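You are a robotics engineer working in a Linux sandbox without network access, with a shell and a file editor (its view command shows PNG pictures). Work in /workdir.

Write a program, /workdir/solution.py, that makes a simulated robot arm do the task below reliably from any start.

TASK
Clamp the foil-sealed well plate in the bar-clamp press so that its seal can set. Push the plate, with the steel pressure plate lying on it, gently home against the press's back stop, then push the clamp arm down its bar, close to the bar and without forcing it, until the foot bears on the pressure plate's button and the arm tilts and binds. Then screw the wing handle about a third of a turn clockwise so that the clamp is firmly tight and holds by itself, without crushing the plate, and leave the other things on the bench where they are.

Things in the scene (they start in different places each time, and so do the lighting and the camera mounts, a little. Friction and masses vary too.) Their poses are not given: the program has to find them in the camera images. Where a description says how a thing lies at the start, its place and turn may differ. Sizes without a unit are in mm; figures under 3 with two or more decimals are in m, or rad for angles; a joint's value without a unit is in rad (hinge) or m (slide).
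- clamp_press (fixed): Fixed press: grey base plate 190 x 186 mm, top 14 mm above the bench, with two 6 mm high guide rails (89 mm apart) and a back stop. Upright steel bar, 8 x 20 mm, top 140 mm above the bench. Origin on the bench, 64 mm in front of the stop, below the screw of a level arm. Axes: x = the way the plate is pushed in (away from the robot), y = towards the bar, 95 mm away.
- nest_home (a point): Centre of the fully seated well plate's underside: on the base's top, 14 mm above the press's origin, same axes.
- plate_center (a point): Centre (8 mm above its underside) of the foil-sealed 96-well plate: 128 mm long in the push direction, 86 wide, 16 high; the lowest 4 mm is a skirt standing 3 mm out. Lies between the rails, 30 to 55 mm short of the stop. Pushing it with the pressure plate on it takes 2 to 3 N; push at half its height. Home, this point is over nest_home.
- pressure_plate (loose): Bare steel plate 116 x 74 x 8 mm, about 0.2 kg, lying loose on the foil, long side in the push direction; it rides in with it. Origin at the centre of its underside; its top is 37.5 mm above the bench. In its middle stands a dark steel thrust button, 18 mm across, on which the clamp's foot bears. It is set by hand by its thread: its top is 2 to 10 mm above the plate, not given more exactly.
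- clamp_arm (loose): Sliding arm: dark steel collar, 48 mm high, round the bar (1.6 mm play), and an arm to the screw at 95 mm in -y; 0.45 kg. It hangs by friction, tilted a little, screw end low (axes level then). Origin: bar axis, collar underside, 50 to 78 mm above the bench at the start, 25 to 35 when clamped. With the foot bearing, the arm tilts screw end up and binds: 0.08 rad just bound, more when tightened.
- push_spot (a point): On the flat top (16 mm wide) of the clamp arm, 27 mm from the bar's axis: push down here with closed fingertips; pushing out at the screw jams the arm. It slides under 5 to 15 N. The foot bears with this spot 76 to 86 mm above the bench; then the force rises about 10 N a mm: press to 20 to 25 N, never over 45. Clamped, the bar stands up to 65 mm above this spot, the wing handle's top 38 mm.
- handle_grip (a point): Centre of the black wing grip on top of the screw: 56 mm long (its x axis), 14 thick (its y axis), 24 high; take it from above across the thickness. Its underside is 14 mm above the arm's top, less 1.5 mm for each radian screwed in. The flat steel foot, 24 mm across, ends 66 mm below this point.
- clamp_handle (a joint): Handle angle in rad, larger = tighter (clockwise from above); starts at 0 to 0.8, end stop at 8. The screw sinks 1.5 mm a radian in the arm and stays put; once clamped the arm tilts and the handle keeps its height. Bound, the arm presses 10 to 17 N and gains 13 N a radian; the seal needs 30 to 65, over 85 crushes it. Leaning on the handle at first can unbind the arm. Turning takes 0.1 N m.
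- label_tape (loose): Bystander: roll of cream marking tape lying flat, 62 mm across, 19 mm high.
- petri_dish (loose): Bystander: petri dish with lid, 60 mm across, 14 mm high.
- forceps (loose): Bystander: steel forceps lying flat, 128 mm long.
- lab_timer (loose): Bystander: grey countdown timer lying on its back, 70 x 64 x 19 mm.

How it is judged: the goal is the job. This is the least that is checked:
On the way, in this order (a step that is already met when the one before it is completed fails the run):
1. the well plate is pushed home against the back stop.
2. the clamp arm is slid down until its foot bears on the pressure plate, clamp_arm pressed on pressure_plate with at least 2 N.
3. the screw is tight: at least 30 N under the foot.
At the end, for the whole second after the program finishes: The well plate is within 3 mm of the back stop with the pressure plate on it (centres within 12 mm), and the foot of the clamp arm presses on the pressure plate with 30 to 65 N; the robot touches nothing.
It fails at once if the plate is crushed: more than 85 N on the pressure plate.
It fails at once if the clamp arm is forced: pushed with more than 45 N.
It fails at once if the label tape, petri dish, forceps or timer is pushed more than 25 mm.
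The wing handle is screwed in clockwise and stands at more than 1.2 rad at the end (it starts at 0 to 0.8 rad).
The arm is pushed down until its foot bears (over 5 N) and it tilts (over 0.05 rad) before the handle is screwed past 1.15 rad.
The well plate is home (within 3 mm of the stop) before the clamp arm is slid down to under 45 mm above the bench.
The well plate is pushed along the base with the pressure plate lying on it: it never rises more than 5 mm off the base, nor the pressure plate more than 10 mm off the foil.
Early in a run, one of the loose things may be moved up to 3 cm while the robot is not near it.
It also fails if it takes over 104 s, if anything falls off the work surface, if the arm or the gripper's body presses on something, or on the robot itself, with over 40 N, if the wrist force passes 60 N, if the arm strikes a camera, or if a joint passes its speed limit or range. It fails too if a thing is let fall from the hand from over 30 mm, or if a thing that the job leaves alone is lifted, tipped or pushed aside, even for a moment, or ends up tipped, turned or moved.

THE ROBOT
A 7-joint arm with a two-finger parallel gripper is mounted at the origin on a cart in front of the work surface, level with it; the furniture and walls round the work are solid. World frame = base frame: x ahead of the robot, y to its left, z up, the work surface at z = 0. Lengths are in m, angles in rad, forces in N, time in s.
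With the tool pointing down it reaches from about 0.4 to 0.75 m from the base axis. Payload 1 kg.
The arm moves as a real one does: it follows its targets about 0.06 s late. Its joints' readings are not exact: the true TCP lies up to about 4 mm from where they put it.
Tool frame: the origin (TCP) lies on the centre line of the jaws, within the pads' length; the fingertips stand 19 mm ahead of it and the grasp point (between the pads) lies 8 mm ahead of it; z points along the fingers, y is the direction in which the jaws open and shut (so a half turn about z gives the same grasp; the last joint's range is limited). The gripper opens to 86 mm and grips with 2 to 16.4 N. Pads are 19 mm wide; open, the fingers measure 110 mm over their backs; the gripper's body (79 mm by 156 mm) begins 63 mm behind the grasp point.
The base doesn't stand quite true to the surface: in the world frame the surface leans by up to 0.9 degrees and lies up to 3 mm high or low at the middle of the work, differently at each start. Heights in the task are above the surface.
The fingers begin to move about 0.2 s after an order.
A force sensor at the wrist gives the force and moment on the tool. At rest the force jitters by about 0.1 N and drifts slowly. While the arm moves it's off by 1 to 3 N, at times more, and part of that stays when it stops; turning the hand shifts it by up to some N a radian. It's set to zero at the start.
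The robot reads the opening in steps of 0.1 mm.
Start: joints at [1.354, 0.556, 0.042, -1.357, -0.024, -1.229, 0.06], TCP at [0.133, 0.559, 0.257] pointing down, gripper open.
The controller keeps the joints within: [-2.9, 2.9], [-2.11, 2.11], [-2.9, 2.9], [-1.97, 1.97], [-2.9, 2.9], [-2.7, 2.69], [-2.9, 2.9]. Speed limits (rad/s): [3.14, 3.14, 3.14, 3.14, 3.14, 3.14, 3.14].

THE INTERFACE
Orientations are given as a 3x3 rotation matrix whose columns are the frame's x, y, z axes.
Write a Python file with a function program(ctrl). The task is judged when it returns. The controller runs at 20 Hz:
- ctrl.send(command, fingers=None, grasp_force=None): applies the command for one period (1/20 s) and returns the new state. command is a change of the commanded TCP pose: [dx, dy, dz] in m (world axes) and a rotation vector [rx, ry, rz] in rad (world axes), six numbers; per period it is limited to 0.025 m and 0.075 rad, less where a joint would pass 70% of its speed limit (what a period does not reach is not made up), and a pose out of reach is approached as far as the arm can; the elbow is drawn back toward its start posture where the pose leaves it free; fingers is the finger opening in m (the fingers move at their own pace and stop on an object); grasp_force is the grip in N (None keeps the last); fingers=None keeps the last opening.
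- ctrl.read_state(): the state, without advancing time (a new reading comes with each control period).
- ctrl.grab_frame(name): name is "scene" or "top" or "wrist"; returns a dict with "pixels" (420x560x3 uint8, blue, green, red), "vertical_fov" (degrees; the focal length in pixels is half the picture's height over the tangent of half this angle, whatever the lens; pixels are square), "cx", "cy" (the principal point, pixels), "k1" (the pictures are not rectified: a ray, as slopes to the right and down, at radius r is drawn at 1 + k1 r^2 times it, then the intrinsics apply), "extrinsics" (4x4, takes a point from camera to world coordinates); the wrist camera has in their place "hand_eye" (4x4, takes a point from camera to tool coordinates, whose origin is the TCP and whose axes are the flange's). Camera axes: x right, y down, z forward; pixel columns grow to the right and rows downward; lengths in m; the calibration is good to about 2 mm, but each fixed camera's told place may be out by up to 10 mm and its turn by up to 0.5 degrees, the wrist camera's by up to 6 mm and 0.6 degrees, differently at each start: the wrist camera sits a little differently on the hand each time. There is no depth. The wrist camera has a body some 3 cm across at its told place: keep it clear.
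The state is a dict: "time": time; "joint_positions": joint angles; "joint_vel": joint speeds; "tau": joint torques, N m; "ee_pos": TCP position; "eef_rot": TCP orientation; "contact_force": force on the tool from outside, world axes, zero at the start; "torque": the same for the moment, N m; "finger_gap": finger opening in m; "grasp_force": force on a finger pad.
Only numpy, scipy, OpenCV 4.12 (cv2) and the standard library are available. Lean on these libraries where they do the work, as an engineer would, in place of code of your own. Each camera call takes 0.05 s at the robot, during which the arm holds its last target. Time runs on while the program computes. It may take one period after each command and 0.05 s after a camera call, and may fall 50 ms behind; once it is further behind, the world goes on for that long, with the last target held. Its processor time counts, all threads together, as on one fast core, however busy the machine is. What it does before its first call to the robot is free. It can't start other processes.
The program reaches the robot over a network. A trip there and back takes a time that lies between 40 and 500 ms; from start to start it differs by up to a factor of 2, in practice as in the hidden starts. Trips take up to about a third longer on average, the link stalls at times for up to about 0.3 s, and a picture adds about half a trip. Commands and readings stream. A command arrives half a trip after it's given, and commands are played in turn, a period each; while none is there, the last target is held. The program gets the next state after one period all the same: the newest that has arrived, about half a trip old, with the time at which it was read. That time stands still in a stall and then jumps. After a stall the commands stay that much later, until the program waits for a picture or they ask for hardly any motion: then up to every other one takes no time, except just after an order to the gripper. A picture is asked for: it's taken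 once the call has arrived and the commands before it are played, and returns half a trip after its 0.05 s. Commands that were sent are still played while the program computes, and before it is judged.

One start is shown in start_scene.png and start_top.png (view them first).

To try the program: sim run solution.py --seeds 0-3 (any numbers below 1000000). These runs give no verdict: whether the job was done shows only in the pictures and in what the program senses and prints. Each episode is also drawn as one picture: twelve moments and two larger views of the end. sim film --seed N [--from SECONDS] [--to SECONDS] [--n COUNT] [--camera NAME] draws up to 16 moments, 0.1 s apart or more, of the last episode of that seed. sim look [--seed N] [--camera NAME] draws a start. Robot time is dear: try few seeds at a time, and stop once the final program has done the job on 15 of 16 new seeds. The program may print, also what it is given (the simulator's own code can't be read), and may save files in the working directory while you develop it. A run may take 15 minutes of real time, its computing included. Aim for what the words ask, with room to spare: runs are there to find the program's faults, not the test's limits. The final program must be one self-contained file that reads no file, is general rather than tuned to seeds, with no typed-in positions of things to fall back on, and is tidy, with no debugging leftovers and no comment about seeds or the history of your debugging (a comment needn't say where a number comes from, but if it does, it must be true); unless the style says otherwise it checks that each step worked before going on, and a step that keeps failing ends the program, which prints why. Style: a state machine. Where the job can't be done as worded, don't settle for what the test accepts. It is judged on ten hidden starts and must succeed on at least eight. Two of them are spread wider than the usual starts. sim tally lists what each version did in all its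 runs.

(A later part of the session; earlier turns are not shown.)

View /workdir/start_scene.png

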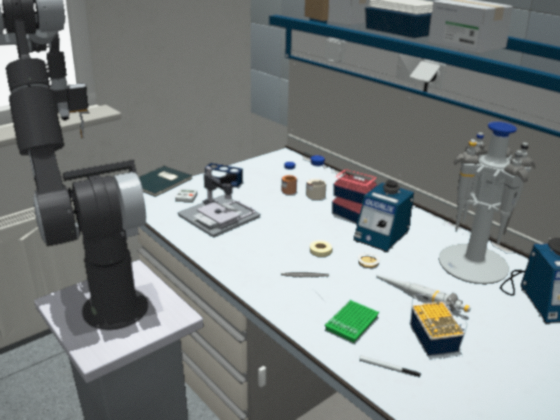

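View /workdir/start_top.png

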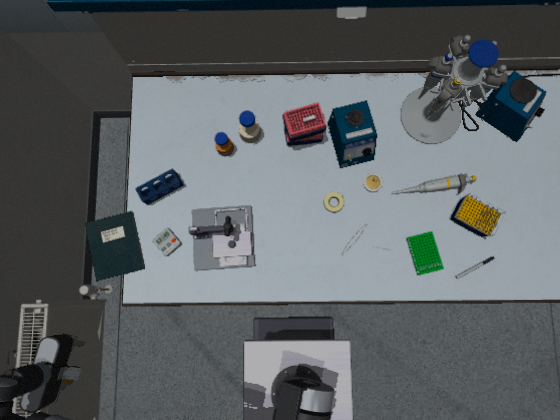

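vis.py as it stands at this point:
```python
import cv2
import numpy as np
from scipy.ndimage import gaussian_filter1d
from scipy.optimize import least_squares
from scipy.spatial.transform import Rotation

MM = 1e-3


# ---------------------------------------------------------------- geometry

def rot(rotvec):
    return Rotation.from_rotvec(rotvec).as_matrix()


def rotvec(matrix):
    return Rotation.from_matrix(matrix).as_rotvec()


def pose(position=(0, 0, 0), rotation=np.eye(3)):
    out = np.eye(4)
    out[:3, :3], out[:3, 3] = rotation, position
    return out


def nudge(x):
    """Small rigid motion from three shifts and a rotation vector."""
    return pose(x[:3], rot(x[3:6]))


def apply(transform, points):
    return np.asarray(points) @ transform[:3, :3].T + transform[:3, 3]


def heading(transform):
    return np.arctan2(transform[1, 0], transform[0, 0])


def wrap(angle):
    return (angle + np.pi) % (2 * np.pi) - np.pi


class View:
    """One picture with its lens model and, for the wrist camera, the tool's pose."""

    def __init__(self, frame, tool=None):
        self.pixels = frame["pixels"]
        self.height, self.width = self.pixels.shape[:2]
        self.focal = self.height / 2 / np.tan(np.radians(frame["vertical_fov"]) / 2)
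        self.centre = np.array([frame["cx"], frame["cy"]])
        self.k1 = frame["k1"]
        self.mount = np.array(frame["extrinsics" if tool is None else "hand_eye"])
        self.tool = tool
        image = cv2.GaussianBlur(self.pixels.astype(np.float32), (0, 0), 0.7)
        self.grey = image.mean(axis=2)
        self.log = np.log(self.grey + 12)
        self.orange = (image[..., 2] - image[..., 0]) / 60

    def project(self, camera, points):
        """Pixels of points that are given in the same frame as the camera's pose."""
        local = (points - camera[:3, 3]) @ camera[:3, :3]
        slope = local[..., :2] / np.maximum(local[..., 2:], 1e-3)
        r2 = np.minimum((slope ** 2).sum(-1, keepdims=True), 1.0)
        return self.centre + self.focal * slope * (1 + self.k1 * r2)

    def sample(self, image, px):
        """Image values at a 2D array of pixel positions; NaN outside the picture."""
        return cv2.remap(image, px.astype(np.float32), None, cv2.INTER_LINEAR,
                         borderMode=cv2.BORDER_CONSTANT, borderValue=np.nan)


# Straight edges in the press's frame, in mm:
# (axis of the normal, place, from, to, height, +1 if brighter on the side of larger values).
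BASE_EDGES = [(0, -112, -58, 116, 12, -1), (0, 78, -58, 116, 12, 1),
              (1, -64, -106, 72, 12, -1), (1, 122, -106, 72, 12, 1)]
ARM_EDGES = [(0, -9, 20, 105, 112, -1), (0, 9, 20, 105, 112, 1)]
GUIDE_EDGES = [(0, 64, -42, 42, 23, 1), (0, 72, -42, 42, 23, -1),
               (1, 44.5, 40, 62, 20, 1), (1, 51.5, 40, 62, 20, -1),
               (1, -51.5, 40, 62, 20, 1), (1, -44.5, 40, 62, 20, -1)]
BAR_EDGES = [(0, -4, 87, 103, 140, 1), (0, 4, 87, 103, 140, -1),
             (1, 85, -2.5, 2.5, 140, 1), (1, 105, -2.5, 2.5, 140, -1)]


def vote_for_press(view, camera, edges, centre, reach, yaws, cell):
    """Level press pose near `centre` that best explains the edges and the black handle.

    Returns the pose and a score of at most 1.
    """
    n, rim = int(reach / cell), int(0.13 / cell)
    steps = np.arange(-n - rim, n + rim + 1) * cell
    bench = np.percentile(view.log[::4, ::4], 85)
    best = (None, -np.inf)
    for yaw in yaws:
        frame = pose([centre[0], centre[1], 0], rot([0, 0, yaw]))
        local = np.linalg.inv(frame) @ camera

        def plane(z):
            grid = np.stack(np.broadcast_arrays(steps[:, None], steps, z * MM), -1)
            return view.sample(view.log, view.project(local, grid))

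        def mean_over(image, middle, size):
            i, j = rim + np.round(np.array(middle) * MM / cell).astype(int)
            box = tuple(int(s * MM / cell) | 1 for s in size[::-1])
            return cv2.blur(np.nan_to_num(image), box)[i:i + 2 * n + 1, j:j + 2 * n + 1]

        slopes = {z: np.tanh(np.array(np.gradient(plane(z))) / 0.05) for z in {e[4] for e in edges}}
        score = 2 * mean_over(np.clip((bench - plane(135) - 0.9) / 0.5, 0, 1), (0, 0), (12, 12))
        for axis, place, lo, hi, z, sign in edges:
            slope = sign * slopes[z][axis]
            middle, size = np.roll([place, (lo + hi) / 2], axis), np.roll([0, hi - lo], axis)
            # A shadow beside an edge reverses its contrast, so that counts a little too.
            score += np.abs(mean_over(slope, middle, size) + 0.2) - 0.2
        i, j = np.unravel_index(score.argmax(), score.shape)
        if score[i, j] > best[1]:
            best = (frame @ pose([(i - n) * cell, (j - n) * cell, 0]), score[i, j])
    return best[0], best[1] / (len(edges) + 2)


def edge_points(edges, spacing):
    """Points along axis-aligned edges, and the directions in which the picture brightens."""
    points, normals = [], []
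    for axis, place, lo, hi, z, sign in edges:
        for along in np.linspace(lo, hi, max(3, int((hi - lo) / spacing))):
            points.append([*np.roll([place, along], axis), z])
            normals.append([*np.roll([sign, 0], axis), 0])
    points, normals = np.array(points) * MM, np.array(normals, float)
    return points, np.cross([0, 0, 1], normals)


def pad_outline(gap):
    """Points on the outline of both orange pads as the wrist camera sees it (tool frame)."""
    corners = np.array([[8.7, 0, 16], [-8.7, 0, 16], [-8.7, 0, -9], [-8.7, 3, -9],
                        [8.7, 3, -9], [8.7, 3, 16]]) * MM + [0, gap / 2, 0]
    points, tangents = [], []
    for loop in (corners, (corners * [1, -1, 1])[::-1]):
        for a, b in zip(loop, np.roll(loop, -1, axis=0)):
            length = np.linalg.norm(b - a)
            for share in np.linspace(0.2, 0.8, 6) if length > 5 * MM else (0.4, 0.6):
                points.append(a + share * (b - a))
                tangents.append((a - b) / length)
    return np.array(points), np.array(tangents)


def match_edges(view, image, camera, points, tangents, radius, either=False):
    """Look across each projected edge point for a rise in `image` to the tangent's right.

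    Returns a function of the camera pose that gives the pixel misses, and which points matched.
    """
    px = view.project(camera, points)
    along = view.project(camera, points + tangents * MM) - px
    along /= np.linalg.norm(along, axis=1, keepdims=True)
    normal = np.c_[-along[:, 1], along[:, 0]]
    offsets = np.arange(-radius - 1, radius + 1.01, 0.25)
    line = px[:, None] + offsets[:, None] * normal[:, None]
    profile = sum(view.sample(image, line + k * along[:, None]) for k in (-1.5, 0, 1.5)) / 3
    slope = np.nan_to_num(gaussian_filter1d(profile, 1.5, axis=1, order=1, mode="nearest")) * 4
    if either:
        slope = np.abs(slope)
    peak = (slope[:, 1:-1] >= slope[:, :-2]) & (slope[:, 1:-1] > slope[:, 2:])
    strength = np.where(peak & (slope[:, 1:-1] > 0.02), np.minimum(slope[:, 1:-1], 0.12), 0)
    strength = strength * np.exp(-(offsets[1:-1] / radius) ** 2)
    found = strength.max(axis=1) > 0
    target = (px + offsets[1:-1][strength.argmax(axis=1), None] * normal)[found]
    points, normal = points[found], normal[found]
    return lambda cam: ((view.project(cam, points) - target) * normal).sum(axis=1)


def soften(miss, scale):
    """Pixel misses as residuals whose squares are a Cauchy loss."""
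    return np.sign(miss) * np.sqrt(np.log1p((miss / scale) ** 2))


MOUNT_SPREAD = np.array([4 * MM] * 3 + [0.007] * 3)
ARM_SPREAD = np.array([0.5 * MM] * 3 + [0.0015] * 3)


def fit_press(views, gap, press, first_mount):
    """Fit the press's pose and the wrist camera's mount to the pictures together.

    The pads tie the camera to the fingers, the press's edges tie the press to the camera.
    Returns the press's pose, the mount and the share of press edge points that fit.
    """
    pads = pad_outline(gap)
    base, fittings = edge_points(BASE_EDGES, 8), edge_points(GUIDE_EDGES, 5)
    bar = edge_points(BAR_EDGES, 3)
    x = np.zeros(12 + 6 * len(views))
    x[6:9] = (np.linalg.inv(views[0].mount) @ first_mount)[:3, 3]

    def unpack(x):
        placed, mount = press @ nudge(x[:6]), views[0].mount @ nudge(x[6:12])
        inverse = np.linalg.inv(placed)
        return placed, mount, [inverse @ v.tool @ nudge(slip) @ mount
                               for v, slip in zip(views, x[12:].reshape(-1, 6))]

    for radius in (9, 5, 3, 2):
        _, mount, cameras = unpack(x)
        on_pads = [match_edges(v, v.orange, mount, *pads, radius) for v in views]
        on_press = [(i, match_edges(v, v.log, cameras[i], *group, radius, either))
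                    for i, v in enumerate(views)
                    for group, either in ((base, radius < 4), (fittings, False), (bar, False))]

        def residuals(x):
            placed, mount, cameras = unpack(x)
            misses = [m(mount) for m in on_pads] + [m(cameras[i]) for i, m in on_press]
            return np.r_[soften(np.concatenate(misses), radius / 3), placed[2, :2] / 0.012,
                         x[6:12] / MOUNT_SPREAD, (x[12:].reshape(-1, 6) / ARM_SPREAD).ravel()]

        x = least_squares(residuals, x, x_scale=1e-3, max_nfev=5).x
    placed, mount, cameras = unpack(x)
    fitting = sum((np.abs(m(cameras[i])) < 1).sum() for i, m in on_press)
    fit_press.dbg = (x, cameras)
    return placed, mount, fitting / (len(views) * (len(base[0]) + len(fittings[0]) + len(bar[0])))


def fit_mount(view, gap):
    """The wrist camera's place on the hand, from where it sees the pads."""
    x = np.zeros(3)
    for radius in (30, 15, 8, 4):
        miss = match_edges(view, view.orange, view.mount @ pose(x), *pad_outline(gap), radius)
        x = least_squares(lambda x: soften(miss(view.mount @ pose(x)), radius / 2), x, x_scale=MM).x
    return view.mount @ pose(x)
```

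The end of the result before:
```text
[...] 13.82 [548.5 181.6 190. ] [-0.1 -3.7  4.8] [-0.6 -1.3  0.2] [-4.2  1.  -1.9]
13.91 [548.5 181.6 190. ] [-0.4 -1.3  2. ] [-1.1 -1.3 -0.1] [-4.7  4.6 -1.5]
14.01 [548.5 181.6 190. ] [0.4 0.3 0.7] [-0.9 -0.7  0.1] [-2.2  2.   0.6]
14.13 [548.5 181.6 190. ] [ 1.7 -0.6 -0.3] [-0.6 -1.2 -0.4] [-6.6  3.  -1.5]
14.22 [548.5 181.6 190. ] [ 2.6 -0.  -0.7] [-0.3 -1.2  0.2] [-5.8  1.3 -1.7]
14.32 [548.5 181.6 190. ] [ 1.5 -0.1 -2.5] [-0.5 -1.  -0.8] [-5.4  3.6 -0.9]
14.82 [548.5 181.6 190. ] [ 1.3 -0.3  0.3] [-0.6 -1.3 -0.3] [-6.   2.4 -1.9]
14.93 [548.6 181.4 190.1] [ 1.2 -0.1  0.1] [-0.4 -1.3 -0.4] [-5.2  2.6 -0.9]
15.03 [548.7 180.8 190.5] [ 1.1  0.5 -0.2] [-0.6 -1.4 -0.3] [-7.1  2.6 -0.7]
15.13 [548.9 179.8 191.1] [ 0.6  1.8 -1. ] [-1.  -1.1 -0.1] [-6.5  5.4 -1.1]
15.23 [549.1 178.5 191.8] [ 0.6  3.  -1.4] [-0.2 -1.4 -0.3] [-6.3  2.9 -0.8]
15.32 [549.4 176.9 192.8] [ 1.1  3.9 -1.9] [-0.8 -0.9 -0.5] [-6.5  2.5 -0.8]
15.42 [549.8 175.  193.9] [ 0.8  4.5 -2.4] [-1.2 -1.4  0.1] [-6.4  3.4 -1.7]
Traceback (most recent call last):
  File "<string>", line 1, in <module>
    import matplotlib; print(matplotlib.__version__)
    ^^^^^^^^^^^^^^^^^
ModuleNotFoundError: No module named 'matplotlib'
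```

```bash
cd /workdir; cat > solution.py <<'E'
"""Clamp a foil-sealed well plate in a bar-clamp press.

A state machine: find the press, survey it with the wrist camera, push the plate home,
push the clamp arm down until it binds, then screw the wing handle tight. Each step is
checked before the next begins. Dimensions of parts are in the press's frame.
"""
from collections import Counter, deque

import cv2
import numpy as np
from scipy.ndimage import gaussian_filter1d
from scipy.optimize import least_squares
from scipy.spatial.transform import Rotation

MM = 1e-3
PERIOD = 0.05

# The robot.
SHOULDER = np.array([0, 0, 282 * MM])
WRIST_TO_TIP = 309 * MM
TCP_TO_TIP = 19 * MM
TCP_TO_GRASP = 8 * MM
TIP_HALF_SIZE = np.array([9, 8.3]) * MM
LAST_JOINT_ROOM = 2.8
OPEN, SHUT = 86 * MM, 0.0
GRIP_FORCE = 16.0

# The press. Straight edges, in mm, are given as
# (axis of the normal, place, from, to, height, +1 if brighter on the side of larger values).
BASE_EDGES = [(0, -112, -58, 116, 12, -1), (0, 78, -58, 116, 12, 1),
              (1, -64, -106, 72, 12, -1), (1, 122, -106, 72, 12, 1)]
ARM_EDGES = [(0, -9, 20, 105, 112, -1), (0, 9, 20, 105, 112, 1)]
GUIDE_EDGES = [(0, 64, -42, 42, 23, 1), (0, 69.5, -42, 42, 23, -1),
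               (1, 44.5, 40, 62, 20, 1), (1, 50, 40, 62, 20, -1),
               (1, -50, 40, 62, 20, 1), (1, -44.5, 40, 62, 20, -1)]
BAR_EDGES = [(0, -4, 87, 103, 140, 1), (0, 4, 87, 103, 140, -1),
             (1, 85, -2.5, 2.5, 140, 1), (1, 105, -2.5, 2.5, 140, -1)]
WING_EDGES = [(0, -28, -3.5, 3.5, 8, -1), (0, 28, -3.5, 3.5, 8, 1)] + [
    (1, 7 * side, lo, lo + 10, 7, side) for side in (-1, 1) for lo in (-24, 14)]
BASE_MIDDLE = np.array([-17, 29, 0]) * MM
PLATE_HALF_LENGTH = 64 * MM
PLATE_WALL = 61 * MM
FOIL_EDGE, FOIL_HEIGHT = 63 * MM, 30 * MM
PUSH_HEIGHT = 22.5 * MM
SPOT_Y = 68 * MM
SPOT_HIGHEST = 126 * MM
SPOT_BEARING = (76 * MM, 86 * MM)
SPOT_TO_HANDLE = 28 * MM
CLEAR_HEIGHT = 190 * MM
SURVEY_HEIGHT = 235 * MM

# The job.
SEAT_FORCE = 7.0
BIND_FORCE = 22.5
BOUND_TILT = 0.08
TILT_PER_RADIAN = 1.5 / 95
TURN = 2.25
MAX_TRIES = 3
LAST_START = 96.0


class StepFailed(Exception):
    """A step did not work; `retry` names the state to go back to, if there is one."""

    def __init__(self, reason, retry=None):
        super().__init__(reason)
        self.retry = retry


# ---------------------------------------------------------------- geometry

def rot(vector):
    return Rotation.from_rotvec(vector).as_matrix()


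def rotvec(matrix):
    return Rotation.from_matrix(matrix).as_rotvec()


def pose(position=(0, 0, 0), rotation=np.eye(3)):
    out = np.eye(4)
    out[:3, :3], out[:3, 3] = rotation, position
    return out


def nudge(x):
    """Rigid motion from three shifts and a rotation vector."""
    return pose(x[:3], rot(x[3:6]))


def apply(transform, points):
    return np.asarray(points) @ transform[:3, :3].T + transform[:3, 3]


def heading(matrix):
    return np.arctan2(matrix[1, 0], matrix[0, 0])


def tool_rotation(yaw, lean):
    """Tool pointing down, turned by `yaw` about its axis, then leant by a world rotation vector."""
    return rot(lean) @ rot([0, 0, yaw]) @ np.diag([1.0, -1.0, -1.0])


def ease(u):
    """Minimum-jerk progress from 0 to 1."""
    return u ** 3 * (10 - 15 * u + 6 * u * u)


# ---------------------------------------------------------------- vision

MOUNT_SPREAD = np.array([4 * MM] * 3 + [0.007] * 3)
ARM_SPREAD = np.array([0.5 * MM] * 3 + [0.0015] * 3)


class View:
    """One picture with its lens model and, for the wrist camera, the tool's pose."""

    def __init__(self, frame, tool=None, gap=None):
        image = cv2.GaussianBlur(frame["pixels"].astype(np.float32), (0, 0), 0.7)
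        self.log = np.log(image.mean(axis=2) + 12)
        self.root = np.sqrt(image.mean(axis=2)) / 5
        self.orange = (image[..., 2] - image[..., 0]) / 60
        self.focal = image.shape[0] / 2 / np.tan(np.radians(frame["vertical_fov"]) / 2)
        self.centre = np.array([frame["cx"], frame["cy"]])
        self.k1 = frame["k1"]
        self.mount = np.array(frame["extrinsics" if tool is None else "hand_eye"])
        self.tool, self.gap = tool, gap

    def project(self, camera, points):
        """Pixels of points that are given in the same frame as the camera's pose."""
        local = (points - camera[:3, 3]) @ camera[:3, :3]
        slope = local[..., :2] / np.maximum(local[..., 2:], 1e-3)
        r2 = np.minimum((slope ** 2).sum(-1, keepdims=True), 1.0)
        return self.centre + self.focal * slope * (1 + self.k1 * r2)

    def plane(self, camera, xs, ys, z):
        """Log brightness on a level grid, indexed [x, y]."""
        grid = np.stack(np.broadcast_arrays(xs[:, None], ys, z), -1)
        return sample(self.log, self.project(camera, grid))


def sample(image, px):
    """Image values at a 2D array of pixel positions; NaN outside the picture."""
    return cv2.remap(image, px.astype(np.float32), None, cv2.INTER_LINEAR,
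                     borderMode=cv2.BORDER_CONSTANT, borderValue=np.nan)


def vote_for_press(view, camera, edges, centre, reach, yaws, cell):
    """Level press pose near `centre` that best explains the edges and the black handle.

    Returns the pose and a score of at most 1.
    """
    n, rim = int(reach / cell), int(0.13 / cell)
    steps = np.arange(-n - rim, n + rim + 1) * cell
    bench = np.percentile(view.log[::4, ::4], 85)

    def mean_over(image, middle, size):
        i, j = rim + np.round(np.array(middle) * MM / cell).astype(int)
        box = tuple(int(s * MM / cell) | 1 for s in size[::-1])
        return cv2.blur(np.nan_to_num(image), box)[i:i + 2 * n + 1, j:j + 2 * n + 1]

    best, best_score = None, -np.inf
    for yaw in yaws:
        frame = pose([centre[0], centre[1], 0], rot([0, 0, yaw]))
        local = np.linalg.inv(frame) @ camera
        black = np.clip((bench - view.plane(local, steps, steps, 135 * MM) - 0.9) / 0.5, 0, 1)
        score = 2 * mean_over(black, (0, 0), (12, 12))
        slopes = {z: np.tanh(np.array(np.gradient(view.plane(local, steps, steps, z * MM))) / 0.05)
                  for z in {edge[4] for edge in edges}}
        for axis, place, lo, hi, z, sign in edges:
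            middle, size = np.roll([place, (lo + hi) / 2], axis), np.roll([0, hi - lo], axis)
            # A shadow beside an edge reverses its contrast, so that counts too, but less.
            score += np.abs(sign * mean_over(slopes[z][axis], middle, size) + 0.2) - 0.2
        i, j = np.unravel_index(score.argmax(), score.shape)
        if score[i, j] > best_score:
            best, best_score = frame @ pose([(i - n) * cell, (j - n) * cell, 0]), score[i, j]
    return best, best_score / (len(edges) + 2)


def edge_points(edges, spacing):
    """Points along straight edges, and tangents that have the brighter side on their right."""
    points, normals = [], []
    for axis, place, lo, hi, z, sign in edges:
        for along in np.linspace(lo, hi, max(3, int((hi - lo) / spacing))):
            points.append([*np.roll([place, along], axis), z])
            normals.append([*np.roll([sign, 0], axis), 0])
    return np.array(points) * MM, np.cross([0.0, 0.0, 1.0], normals)


BASE_POINTS = edge_points(BASE_EDGES, 8)
GUIDE_POINTS = edge_points(GUIDE_EDGES, 5)
BAR_POINTS = edge_points(BAR_EDGES, 3)
WING_POINTS = edge_points(WING_EDGES, 1.5)
PRESS_POINT_COUNT = len(BASE_POINTS[0]) + len(GUIDE_POINTS[0]) + len(BAR_POINTS[0])


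def pad_outline(gap):
    """Points and tangents round both orange pads as the wrist camera sees them (tool frame)."""
    corners = np.array([[8.7, 0, 16], [-8.7, 0, 16], [-8.7, 0, -9], [-8.7, 3, -9],
                        [8.7, 3, -9], [8.7, 3, 16]]) * MM + [0, gap / 2, 0]
    points, tangents = [], []
    for loop in (corners, (corners * [1, -1, 1])[::-1]):
        for a, b in zip(loop, np.roll(loop, -1, axis=0)):
            length = np.linalg.norm(b - a)
            for share in np.linspace(0.2, 0.8, 6) if length > 5 * MM else (0.4, 0.6):
                points.append(a + share * (b - a))
                tangents.append((a - b) / length)
    return np.array(points), np.array(tangents)


def match_edges(view, image, camera, outline, radius, either_way=False):
    """Look up to `radius` pixels across each point of an outline for a step in `image`.

    Returns a function of the camera's pose that gives the misses, in pixels, of those found.
    """
    points, tangents = outline
    px = view.project(camera, points)
    along = view.project(camera, points + tangents * MM) - px
    along /= np.linalg.norm(along, axis=1, keepdims=True)
    normal = np.c_[-along[:, 1], along[:, 0]]
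    offsets = np.arange(-radius - 1, radius + 1.01, 0.25)
    line = px[:, None] + offsets[:, None] * normal[:, None]
    profile = sum(sample(image, line + k * along[:, None]) for k in (-1.5, 0, 1.5)) / 3
    slope = 4 * np.nan_to_num(gaussian_filter1d(profile, 1.5, axis=1, order=1, mode="nearest"))
    if either_way:
        slope = np.abs(slope)
    inner, offsets = slope[:, 1:-1], offsets[1:-1]
    peak = (inner >= slope[:, :-2]) & (inner > slope[:, 2:]) & (inner > 0.02)
    strength = peak * np.minimum(inner, 0.12) * np.exp(-(offsets / radius) ** 2)
    found = strength.max(axis=1) > 0
    target = (px + offsets[strength.argmax(axis=1), None] * normal)[found]
    points, normal = points[found], normal[found]
    return lambda camera: ((view.project(camera, points) - target) * normal).sum(axis=1)


def match_press(view, camera, radius):
    """Like match_edges, for all the fixed edges of the press."""
    parts = [match_edges(view, view.root, camera, BASE_POINTS, radius, either_way=radius < 4),
             match_edges(view, view.root, camera, GUIDE_POINTS, radius),
             match_edges(view, view.root, camera, BAR_POINTS, radius)]
    return lambda camera: np.concatenate([part(camera) for part in parts])


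def soften(miss, scale):
    """Pixel misses as residuals whose squares are a Cauchy loss."""
    return np.sign(miss) * np.sqrt(np.log1p((miss / scale) ** 2))


def refine(residuals, x):
    return least_squares(residuals, x, x_scale=1e-3, max_nfev=4).x


def fit_mount(view):
    """First estimate of the wrist camera's place on the hand, from where it sees the pads."""
    x, pads = np.zeros(3), pad_outline(view.gap)
    for radius in (30, 15, 8, 4):
        miss = match_edges(view, view.orange, view.mount @ pose(x), pads, radius)
        x = least_squares(lambda x: soften(miss(view.mount @ pose(x)), radius / 2), x, x_scale=MM).x
    return view.mount @ pose(x)


def fit_press(views, press, mount):
    """Fit the press's pose and the wrist camera's mount to several pictures together.

    The pads tie the camera to the fingers, the press's edges tie the press to the camera.
    Returns the press's pose, the mount, the camera's poses in the press's frame, and the
    shares of the press's and the pads' edge points that fit.
    """
    told, pads = views[0].mount, pad_outline(views[0].gap)
    x = np.zeros(12 + 6 * len(views))
    x[6:9] = (np.linalg.inv(told) @ mount)[:3, 3]

    def unpack(x):
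        moves = [pose(m[:3], r) for m, r in zip(x.reshape(-1, 6), rot(x.reshape(-1, 6)[:, 3:]))]
        placed, mount = press @ moves[0], told @ moves[1]
        inverse = np.linalg.inv(placed)
        return placed, mount, [inverse @ v.tool @ slip @ mount for v, slip in zip(views, moves[2:])]

    def misses(mount, cameras):
        return (np.concatenate([miss(camera) for miss, camera in zip(on_press, cameras)]),
                np.concatenate([miss(mount) for miss in on_pads]))

    def residuals(x):
        placed, mount, cameras = unpack(x)
        return np.r_[soften(np.concatenate(misses(mount, cameras)), radius / 3), placed[2, :2] / 0.012,
                     x[6:12] / MOUNT_SPREAD, (x[12:].reshape(-1, 6) / ARM_SPREAD).ravel()]

    for radius in (9, 5, 3, 2):
        _, mount, cameras = unpack(x)
        on_pads = [match_edges(v, v.orange, mount, pads, radius) for v in views]
        on_press = [match_press(v, camera, radius) for v, camera in zip(views, cameras)]
        x = refine(residuals, x)
    placed, mount, cameras = unpack(x)
    fitting = [(np.abs(miss) < 1).sum() / len(views) for miss in misses(mount, cameras)]
    return placed, mount, cameras, fitting[0] / PRESS_POINT_COUNT, fitting[1] / len(pads[0])


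def register(view, press, mount):
    """The camera's pose in the press's frame, with the arm's small errors fitted away."""
    start, x = np.linalg.inv(press) @ view.tool, np.zeros(6)
    for radius in (5, 3, 2):
        miss = match_press(view, start @ nudge(x) @ mount, radius)
        x = refine(lambda x: np.r_[soften(miss(start @ nudge(x) @ mount), radius / 3),
                                   x / (2 * ARM_SPREAD)], x)
    return start @ nudge(x) @ mount


def find_button(views, cameras):
    """Place (x, y) of the dark button on the pressure plate, and its contrast."""
    xs, ys = np.arange(-105, 15) * MM, np.arange(-45, 46) * MM
    angles = np.linspace(0, 2 * np.pi, 32, endpoint=False)
    steps = []
    for view, camera in zip(views, cameras):
        flat = view.plane(camera, xs, ys, 40 * MM)

        def ring(radius, angle):
            i, j = 14 + np.round(radius * np.array([np.cos(angle), np.sin(angle)])).astype(int)
            return flat[i:i + len(xs) - 28, j:j + len(ys) - 28]

        steps += [np.clip(np.nan_to_num(ring(13, a) - ring(8, a)), -0.3, 0.3) / 0.3 for a in angles]
    score = cv2.GaussianBlur(np.mean(steps, axis=0), (0, 0), 1.5)
    i, j = np.unravel_index(score.argmax(), score.shape)
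    return np.array([xs[i + 14], ys[j + 14]]), score[i, j]


def find_plate(view, camera, near, reach):
    """How far the well plate's centre is along x, from its foil's rear edge, and the contrast."""
    step = 0.25 * MM
    places = near + np.arange(-reach, reach, step)
    flat = view.plane(camera, places - FOIL_EDGE, np.arange(-36, 37) * MM, FOIL_HEIGHT)
    slope = gaussian_filter1d(flat, 2, axis=0, order=1, mode="nearest") * MM / step
    rise = np.median(np.nan_to_num(slope), axis=1)
    return places[rise.argmax()], rise.max()


def handle_frame(place, angle, tilt):
    """The wing handle's pose in the press's frame; `angle` is clockwise from above."""
    return pose(place, rot([-tilt, 0, 0]) @ rot([0, 0, -angle]))


def find_handle(view, camera, height, tilt, angles):
    """Place and angle of the wing handle, and the share of its outline that fits."""
    wings = np.array([[x, y, 8] for x in (-25, -20, -15, 15, 20, 25) for y in (-5, 0, 5)]) * MM
    beside = np.array([[x, y, 8] for x in (-24, -20, -16, 16, 20, 24) for y in (-10, 10)]
                      + [[x, y, 8] for x in (-31, 31) for y in (-3, 0, 3)]) * MM
    places = np.array([[x * MM, y * MM, height] for x in range(-8, 9, 2) for y in range(-8, 13, 2)])
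    scores = []
    for angle in angles:
        frame = handle_frame((0, 0, 0), angle, tilt)
        inside, outside = (sample(view.log, view.project(camera, places[:, None] + apply(frame, p)))
                           for p in (wings, beside))
        scores.append(np.nan_to_num(outside.mean(axis=1) - 2 * inside.mean(axis=1), nan=-np.inf))
    i, j = np.unravel_index(np.argmax(scores), np.shape(scores))
    x = np.r_[places[j], angles[i]]

    def seen_from(x):
        return np.linalg.inv(handle_frame(x[:3], x[3], tilt)) @ camera

    for radius in (9, 5, 3):
        miss = match_edges(view, view.root, seen_from(x), WING_POINTS, radius)
        x = refine(lambda x: np.r_[soften(miss(seen_from(x)), radius / 3), (x[2] - height) / (4 * MM)], x)
    return x[:3], x[3], (np.abs(miss(seen_from(x))) < 1.5).sum() / len(WING_POINTS[0])


# ---------------------------------------------------------------- motion

class Arm:
    """Streams fingertip poses to the controller.

    A pose is the fingertips' centre, a yaw that is not wrapped (so that it says which way
    the last joint goes round) and a lean.
    """

    def __init__(self, ctrl):
        self.ctrl = ctrl
        self.states = deque([ctrl.read_state()], maxlen=12)
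        self.tip, self.yaw, self.lean = self.measured_tip(), heading(self.state["eef_rot"]), np.zeros(3)
        self.sent = self.tool()
        self.sag = np.zeros(3)
        self.trips = []

    @property
    def state(self):
        return self.states[-1]

    @property
    def lag(self):
        """Generous time from giving a command until its effect is read."""
        return 1.2 * np.median(self.trips) + 0.2

    def tool(self):
        return pose(self.state["ee_pos"], self.state["eef_rot"])

    def measured_tip(self):
        return apply(self.tool(), [0, 0, TCP_TO_TIP])

    def mean(self, key, count):
        return np.mean([state[key] for state in list(self.states)[-count:]], axis=0)

    def force(self, count=3):
        return self.mean("contact_force", count)

    def stalled(self):
        return self.states[-1]["time"] == self.states[-3]["time"]

    def step(self, tip=None, yaw=None, lean=None, fingers=None):
        """Command one period; what is not given is held."""
        self.tip = self.tip if tip is None else np.array(tip)
        self.yaw = self.yaw if yaw is None else yaw
        self.lean = self.lean if lean is None else np.array(lean)
        rotation = tool_rotation(self.yaw, self.lean)
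        target = pose(self.tip + self.sag - TCP_TO_TIP * rotation[:, 2], rotation)
        change = np.r_[target[:3, 3] - self.sent[:3, 3], rotvec(rotation @ self.sent[:3, :3].T)]
        self.sent = target
        self.states.append(self.ctrl.send(change, fingers=fingers, grasp_force=GRIP_FORCE))

    def wait(self, seconds, fingers=None):
        for _ in range(int(np.ceil(seconds / PERIOD))):
            self.step(fingers=fingers)

    def move(self, tip, yaw=None, lean=None, fingers=None, speed=0.16):
        """Go smoothly along a straight line at a mean speed of at most `speed`."""
        start = np.r_[self.tip, self.yaw, self.lean]
        change = np.r_[tip, self.yaw if yaw is None else yaw, self.lean if lean is None else lean] - start
        distance = np.linalg.norm(change[:3])
        seconds = max(distance / speed, np.linalg.norm(change[3:]) / 0.75, 3.5 * np.sqrt(distance), 0.3)
        for u in np.linspace(0, 1, int(seconds / PERIOD) + 2)[1:]:
            now = start + ease(u) * change
            self.step(now[:3], now[3], now[4:], fingers)

    def settle(self):
        """Wait until the readings show the arm at rest."""
        self.wait(self.lag)
        for _ in range(25):
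            recent = np.array([state["ee_pos"] for state in list(self.states)[-6:]])
            if np.ptp(recent, axis=0).max() < 0.4 * MM and not self.stalled():
                return
            self.step()

    def trim(self):
        """Come to rest and take out what the arm misses its target by; returns that distance."""
        self.settle()
        miss = self.tip - self.measured_tip()
        if np.linalg.norm(miss) < 6 * MM:
            for _ in range(6):
                self.sag = self.sag + miss / 6
                self.step()
        return np.linalg.norm(miss)

    def picture(self, name="wrist"):
        before = self.state["time"]
        frame = self.ctrl.grab_frame(name)
        self.step()
        self.trips.append(np.clip((self.state["time"] - before - 2 * PERIOD) / 1.5, 0.05, 0.7))
        if name != "wrist":
            return View(frame)
        return View(frame, self.tool(), self.state["finger_gap"])

    def push(self, direction, free, limit, goal, stiffness, speed, lean_at=None):
        """Advance until the force against `direction` reaches `goal`; returns whether it did.

        Over the first `free` metres nothing firm is expected. Beyond, the travel still on its
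        way to the arm is kept so short that a spring of `stiffness` stays under the goal.
        """
        start, zero = self.tip, self.force(8)
        travel, pace, held = [0.0], 0.0, 0
        while travel[-1] < limit:
            force = (zero - self.force()) @ direction
            held = held + 1 if force > goal - 1.5 else 0
            if held >= 6:
                return True
            on_its_way = travel[-1] - travel[max(-len(travel), -1 - int(self.lag / PERIOD))]
            allowed = ((goal - force) / stiffness - on_its_way) / (3 * PERIOD)
            if not held:
                allowed = max(allowed, (free - travel[-1]) / 0.3)
            pace = 0.0 if self.stalled() else np.clip(allowed, 0, min(speed, pace + speed / 6))
            travel.append(travel[-1] + pace * PERIOD)
            self.step(start + travel[-1] * direction, lean=lean_at(travel[-1]) if lean_at else None)
        return False


# ---------------------------------------------------------------- the job

class Job:
    """The states. Each returns the next one, or raises StepFailed."""

    def __init__(self, ctrl):
        self.arm = Arm(ctrl)
        self.press = self.mount = None
        self.plate_x = None
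        self.handle = self.handle_angle = self.handle_height = None
        self.first_angle = None

    def run(self):
        state, failures = self.find_press, Counter()
        while state is not None:
            try:
                if self.arm.state["time"] > LAST_START:
                    raise StepFailed("out of time")
                state = state()
            except StepFailed as failure:
                failures[state.__name__] += 1
                self.report(f"{state.__name__} failed: {failure}")
                if failure.retry is None or failures[state.__name__] >= MAX_TRIES:
                    self.report("giving up; the plate is not known to be clamped")
                    return
                state = failure.retry
        self.report("done: the plate is clamped")

    def report(self, text):
        print(f"{self.arm.state['time']:5.1f} s  {text}")

    # Helpers in the press's frame.

    def at(self, x, y, z):
        return apply(self.press, [x, y, z])

    def local(self, point):
        return apply(np.linalg.inv(self.press), point)

    def axis(self, index):
        return self.press[:3, index]

    def lean(self, about_x=0.0, about_y=0.0):
        """Lean that squares the tool to the press and then tips it about the press's axes."""
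        return np.cross([0, 0, 1], self.axis(2)) + about_x * self.axis(0) + about_y * self.axis(1)

    def bearing(self, x=0.0):
        """The last joint's angle with the tool's x along the press's, `x` along the push line."""
        point = self.at(x, 0, 0)
        return np.arctan2(point[1], point[0]) - heading(self.press)

    def push_turn(self):
        """Turn from the press's heading that puts the camera behind the fingers, clear of the
        handle, as nearly as the last joint's range allows."""
        bearing = self.bearing(-90 * MM)
        if bearing > 0.1:
            return min(np.pi, bearing + LAST_JOINT_ROOM)
        return max(-np.pi, bearing - LAST_JOINT_ROOM)

    def look(self, target, turn, height, back, fingers=None):
        """Picture taken with the fingertips at `height`, `back` short of a point of the press."""
        x, y = target[:2] - back * np.array([np.cos(turn), np.sin(turn)])
        self.arm.move(self.at(x, y, height), heading(self.press) + turn, self.lean(), fingers, speed=0.2)
        self.arm.settle()
        return self.arm.picture()

    def rise(self, height=CLEAR_HEIGHT):
        x, y, _ = self.local(self.arm.tip)
        self.arm.move(self.at(x, y, height))

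    def measure_handle(self, turn, tilt, angles):
        """Look at the handle from straight above and update its place and angle."""
        view = self.look(np.array([0, 4 * MM]), turn, 175 * MM, 52 * MM, OPEN)
        camera = register(view, self.press, self.mount)
        place, angle, fit = find_handle(view, camera, self.handle_height, tilt, angles)
        self.report(f"handle at {np.round(place / MM, 1)} mm, {angle:.2f} rad (fit {fit:.2f})")
        if fit < 0.4:
            return None
        self.handle = apply(view.tool @ self.mount @ np.linalg.inv(camera), place)
        self.handle_angle = angle
        return place

    # States.

    def find_press(self):
        view = self.arm.picture("top")
        self.press, score = vote_for_press(view, view.mount, BASE_EDGES + ARM_EDGES, (0.58, 0.08),
                                           0.22, np.arange(-0.7, 0.71, 0.05), 4 * MM)
        if score < 0.45:
            raise StepFailed(f"no press in the top picture (score {score:.2f})", self.find_press)
        return self.survey

    def survey(self):
        last = self.push_turn()
        views = [self.look(BASE_MIDDLE, 0.0, SURVEY_HEIGHT, 30 * MM, OPEN)]
        mount = fit_mount(views[0])
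        self.press, _ = vote_for_press(views[0], views[0].tool @ mount, BASE_EDGES + GUIDE_EDGES[:2],
                                       self.press[:2, 3], 45 * MM,
                                       heading(self.press) + np.arange(-0.1, 0.11, 0.02), 2 * MM)
        last = self.push_turn()
        views += [self.look(BASE_MIDDLE, turn, SURVEY_HEIGHT, 30 * MM) for turn in (last / 2, last)]
        press, self.mount, cameras, press_fit, pad_fit = fit_press(views, self.press, mount)
        if press_fit < 0.35 or pad_fit < 0.4:
            raise StepFailed(f"the press ({press_fit:.2f}) or the pads ({pad_fit:.2f}) "
                             "do not fit the pictures", self.survey)
        self.press = press
        button, contrast = find_button(views, cameras)
        if contrast < 0.3:
            raise StepFailed("the pressure plate's button is not seen", self.survey)
        self.plate_x = button[0]
        self.report(f"press at {np.round(press[:3, 3], 4)}, {heading(press):.2f} rad (fit {press_fit:.2f} {pad_fit:.2f}); "
                    f"button at {np.round(button / MM)} mm {contrast:.2f} {find_plate(views[-1], cameras[-1], button[0], 0.015)}")
        return self.push_plate

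    def push_plate(self):
        arm, turn = self.arm, self.push_turn()
        yaw = heading(self.press) + turn
        # If the hand stands skew, pushing off centre moves its body away from the handle.
        y = -np.clip(np.sin(turn) * np.cos(turn), -0.3, 0.3) * 55 * MM
        nose = TIP_HALF_SIZE @ np.abs([np.cos(turn), np.sin(turn)])
        first = self.plate_x - PLATE_HALF_LENGTH - nose - 10 * MM
        home = -PLATE_WALL - nose

        def pitch(x, room):
            """Lean the hand back from the press as far as the elbow's range allows."""
            for angle in np.arange(0.13, -0.25, -0.01):
                wrist = self.at(x - WRIST_TO_TIP * np.sin(angle), y, PUSH_HEIGHT + WRIST_TO_TIP * np.cos(angle))
                if np.linalg.norm(wrist - SHOULDER) > room:
                    break
            return angle

        pitches = pitch(first, 0.42), max(pitch(home, 0.415), 0.0)

        def lean_at(travel):
            return self.lean(about_y=-np.interp(travel, (0, home - first), pitches))

        self.report(f"{turn:.2f} {y:.3f} {pitches}")
        arm.move(self.at(first, y, CLEAR_HEIGHT), yaw, lean_at(0), SHUT)
        arm.move(self.at(first, y, PUSH_HEIGHT + 20 * MM))
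        miss = arm.trim()
        if miss > 6 * MM:
            self.rise()
            raise StepFailed(f"cannot reach behind the plate ({miss / MM:.0f} mm short)", self.push_plate)
        arm.move(self.at(first, y, PUSH_HEIGHT), speed=0.02)
        arm.settle()
        seated = arm.push(self.axis(0), home - first - 5 * MM, home - first + 8 * MM,
                          SEAT_FORCE, 3 / MM, 12 * MM, lean_at)
        reached = self.local(arm.measured_tip())
        self.report(f"pushed {seated} {np.round(reached / MM, 1)} home {home / MM:.1f}")
        arm.move(self.at(home - 15 * MM, y, PUSH_HEIGHT + 3 * MM), lean=lean_at(home - first - 15 * MM))
        self.rise()
        if not seated or abs(reached[0] - home) > 5 * MM:
            self.plate_x = min(reached[0] - home, 0.0)
            raise StepFailed(f"the push ended {(home - reached[0]) / MM:.1f} mm short of home, "
                             f"{'with' if seated else 'without'} meeting a stop", self.push_plate)
        return self.check_plate

    def check_plate(self):
        view = self.look(BASE_MIDDLE, self.push_turn(), SURVEY_HEIGHT, 30 * MM)
        place, contrast = find_plate(view, register(view, self.press, self.mount), -4 * MM, 10 * MM)
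        self.report(f"plate {-place / MM:.1f} mm short of home (contrast {contrast:.3f})")
        if contrast > 0.02 and place < -2.2 * MM:
            self.plate_x = place
            raise StepFailed("the plate is not home", self.push_plate)
        return self.lower_arm

    def lower_arm(self):
        arm = self.arm
        turn = np.copysign(np.pi / 2, self.push_turn())
        first = SPOT_HIGHEST + 5 * MM
        arm.move(self.at(0, SPOT_Y - 2 * MM, CLEAR_HEIGHT), heading(self.press) + turn, self.lean(), SHUT)
        arm.move(self.at(0, SPOT_Y - 2 * MM, 150 * MM))
        arm.trim()
        arm.move(self.at(0, SPOT_Y, first), speed=0.02)
        arm.settle()
        pressed = arm.push(-self.axis(2), first - SPOT_BEARING[1] - 3 * MM, first - SPOT_BEARING[0] + 12 * MM,
                           BIND_FORCE, 8 / MM, 10 * MM)
        height = self.local(arm.measured_tip())[2]
        self.report(f"clamp arm pushed down to {height / MM:.1f} mm {self.local(arm.measured_tip())}")
        arm.move(arm.tip + 8 * MM * self.axis(2), speed=0.01)
        self.rise(175 * MM)
        if not pressed:
            raise StepFailed("the foot met nothing", self.lower_arm)
        if not SPOT_BEARING[0] - 6 * MM < height < SPOT_BEARING[1] + 4 * MM:
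            raise StepFailed("the clamp arm stopped at the wrong height", self.lower_arm)
        self.handle_height = height + SPOT_TO_HANDLE
        return self.check_bound

    def check_bound(self):
        turn = np.copysign(np.pi / 2, self.push_turn())
        place = self.measure_handle(turn, BOUND_TILT, np.arange(-0.4, 1.25, 0.05))
        if place is None:
            raise StepFailed("the handle is not seen", self.check_bound)
        if place[1] < 1.5 * MM:
            raise StepFailed("the clamp arm has not tilted and bound", self.lower_arm)
        self.first_angle = self.handle_angle
        return self.turn_handle

    def turn_handle(self):
        arm = self.arm
        angle = self.first_angle + TURN - self.handle_angle
        turn = -self.handle_angle
        if self.bearing() - turn + angle > LAST_JOINT_ROOM - 0.1:
            turn += np.pi
        yaw, lean = heading(self.press) + turn, self.lean(about_x=-BOUND_TILT)
        up = rot(lean)[:, 2]
        grip = self.handle - (TCP_TO_TIP - TCP_TO_GRASP - 3 * MM) * up
        arm.move(grip + 60 * MM * up, yaw, lean, 45 * MM)
        arm.move(grip + 30 * MM * up)
        arm.trim()
        arm.move(grip, speed=0.025)
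        arm.settle()
        zero = arm.force(6)
        arm.wait(0.8 + arm.lag, SHUT)
        self.report(f"gap {arm.state['finger_gap']:.4f} force {arm.force() - zero}")
        count = int(angle / 0.35 / PERIOD)
        give = np.zeros(3)
        for u in np.linspace(0, 1, count + 1)[1:]:
            turned = ease(u) * angle
            load = arm.force() - zero
            if not arm.stalled():
                give += np.sign(load) * np.maximum(np.abs(load) - 1.5, 0) * 0.1 * MM / arm.lag * PERIOD
            tilt = turned * TILT_PER_RADIAN
            arm.step(grip + give + 50 * MM * tilt * self.axis(1), yaw - turned, self.lean(about_x=-BOUND_TILT - tilt))
        arm.settle()
        self.report(f"gap {arm.state['finger_gap']:.4f} force {arm.force() - zero} give {give / MM}")
        arm.wait(0.8 + arm.lag, 45 * MM)
        self.rise(175 * MM)
        return self.check_clamp

    def check_clamp(self):
        goal = self.first_angle + TURN
        turn = self.arm.yaw - heading(self.press)
        turn = min((-np.pi / 2, np.pi / 2), key=lambda side: abs(side - turn))
        place = self.measure_handle(turn, BOUND_TILT + TURN * TILT_PER_RADIAN, goal + np.arange(-2.5, 0.6, 0.05))
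        if place is None:
            raise StepFailed("the handle is not seen", self.check_clamp)
        if self.handle_angle < goal - 0.3:
            raise StepFailed("the handle has not turned far enough", self.turn_handle)
        return None


def program(ctrl):
    Job(ctrl).run()
E
cat > mk.sh <<'E'
cat ${1:-solution.py} > dev.py
cat >> dev.py <<'F'

_program = program
def program(ctrl):
    import pickle
    class W:
        log=[];fr=[]
        def read_state(s): return ctrl.read_state()
        def send(s,c,**k):
            r=ctrl.send(c,**k); a=job.arm; s.log.append(dict(r,tip=a.tip.copy(),sag=a.sag.copy(),yaw=a.yaw,lean=a.lean.copy())); return r
        def grab_frame(s,n):
            f=ctrl.grab_frame(n); s.fr.append((n,f,len(s.log))); return f
    w=W(); job=Job(w)
    try: job.run()
    finally:
        key='%08x'%(int(w.fr[0][1]['extrinsics'][0,3]*1e9)%2**32)
        print('key',key,'trips',np.round(job.arm.trips,2))
        w.grab_frame('top')
        pickle.dump(dict(log=w.log,fr=w.fr,press=job.press,mount=job.mount),open(f'd/r_{key}.pkl','wb'))
F
E
sh mk.sh; sim run dev.py --seeds 0
```

```text
seed 0: ran (88.13 s, 0.46 s of it while the program computed)
  peaks (forces smoothed over 0.04 s; joint_speed as a share of its limit): {'wrist_N': 23.05, 'joint_speed': 0.45}
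  printed:
     11.9 s  press at [0.5532 0.0794 0.0012], -0.23 rad (fit 0.86 1.00); button at [-36.   1.] mm 0.75 (np.float64(-0.03599999999999999), np.float32(0.13779606))
     11.9 s  3.14 0.000 (np.float64(0.12000000000000001), np.float64(0.13))
     23.8 s  pushed True [-70.7   0.4  22.4] home -70.0
     28.9 s  plate -0.0 mm short of home (contrast 0.137)
     47.5 s  clamp arm pushed down to 79.7 mm [0.00050836 0.06794831 0.07970243]
     51.6 s  handle at [  1.    1.6 104.1] mm, 0.69 rad (fit 1.00)
     58.9 s  gap 0.0212 force [ 2.10042716  1.13990252 -1.99465118]
     65.8 s  gap 0.0215 force [-3.52111874 -0.28707432  3.28460327] give [-0.02784887  0.72676338  1.50875708]
     71.9 s  handle at [1.00e-01 2.60e+00 1.04e+02] mm, 2.60 rad (fit 1.00)
     71.9 s  check_clamp failed: the handle has not turned far enough
     78.5 s  gap 0.0212 force [ 0.91139528  0.4075905  -4.27890736]
     80.0 s  gap 0.0212 force [-0.24013873  0.4507106  -9.59021503] give [ 0.03190174  0.         -0.84928186]
     86.3 s  handle at [-1.000e-01  2.700e+00  1.038e+02] mm, 2.70 rad (fit 1.00)
     86.3 s  done: the plate is clamped
    key 12fd040a trips [0.11 0.26 0.22 0.26 0.33 0.23 0.33 0.38]
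seed 0 drawn, picture: /workdir/pics/film_3_0.png
1 run
```

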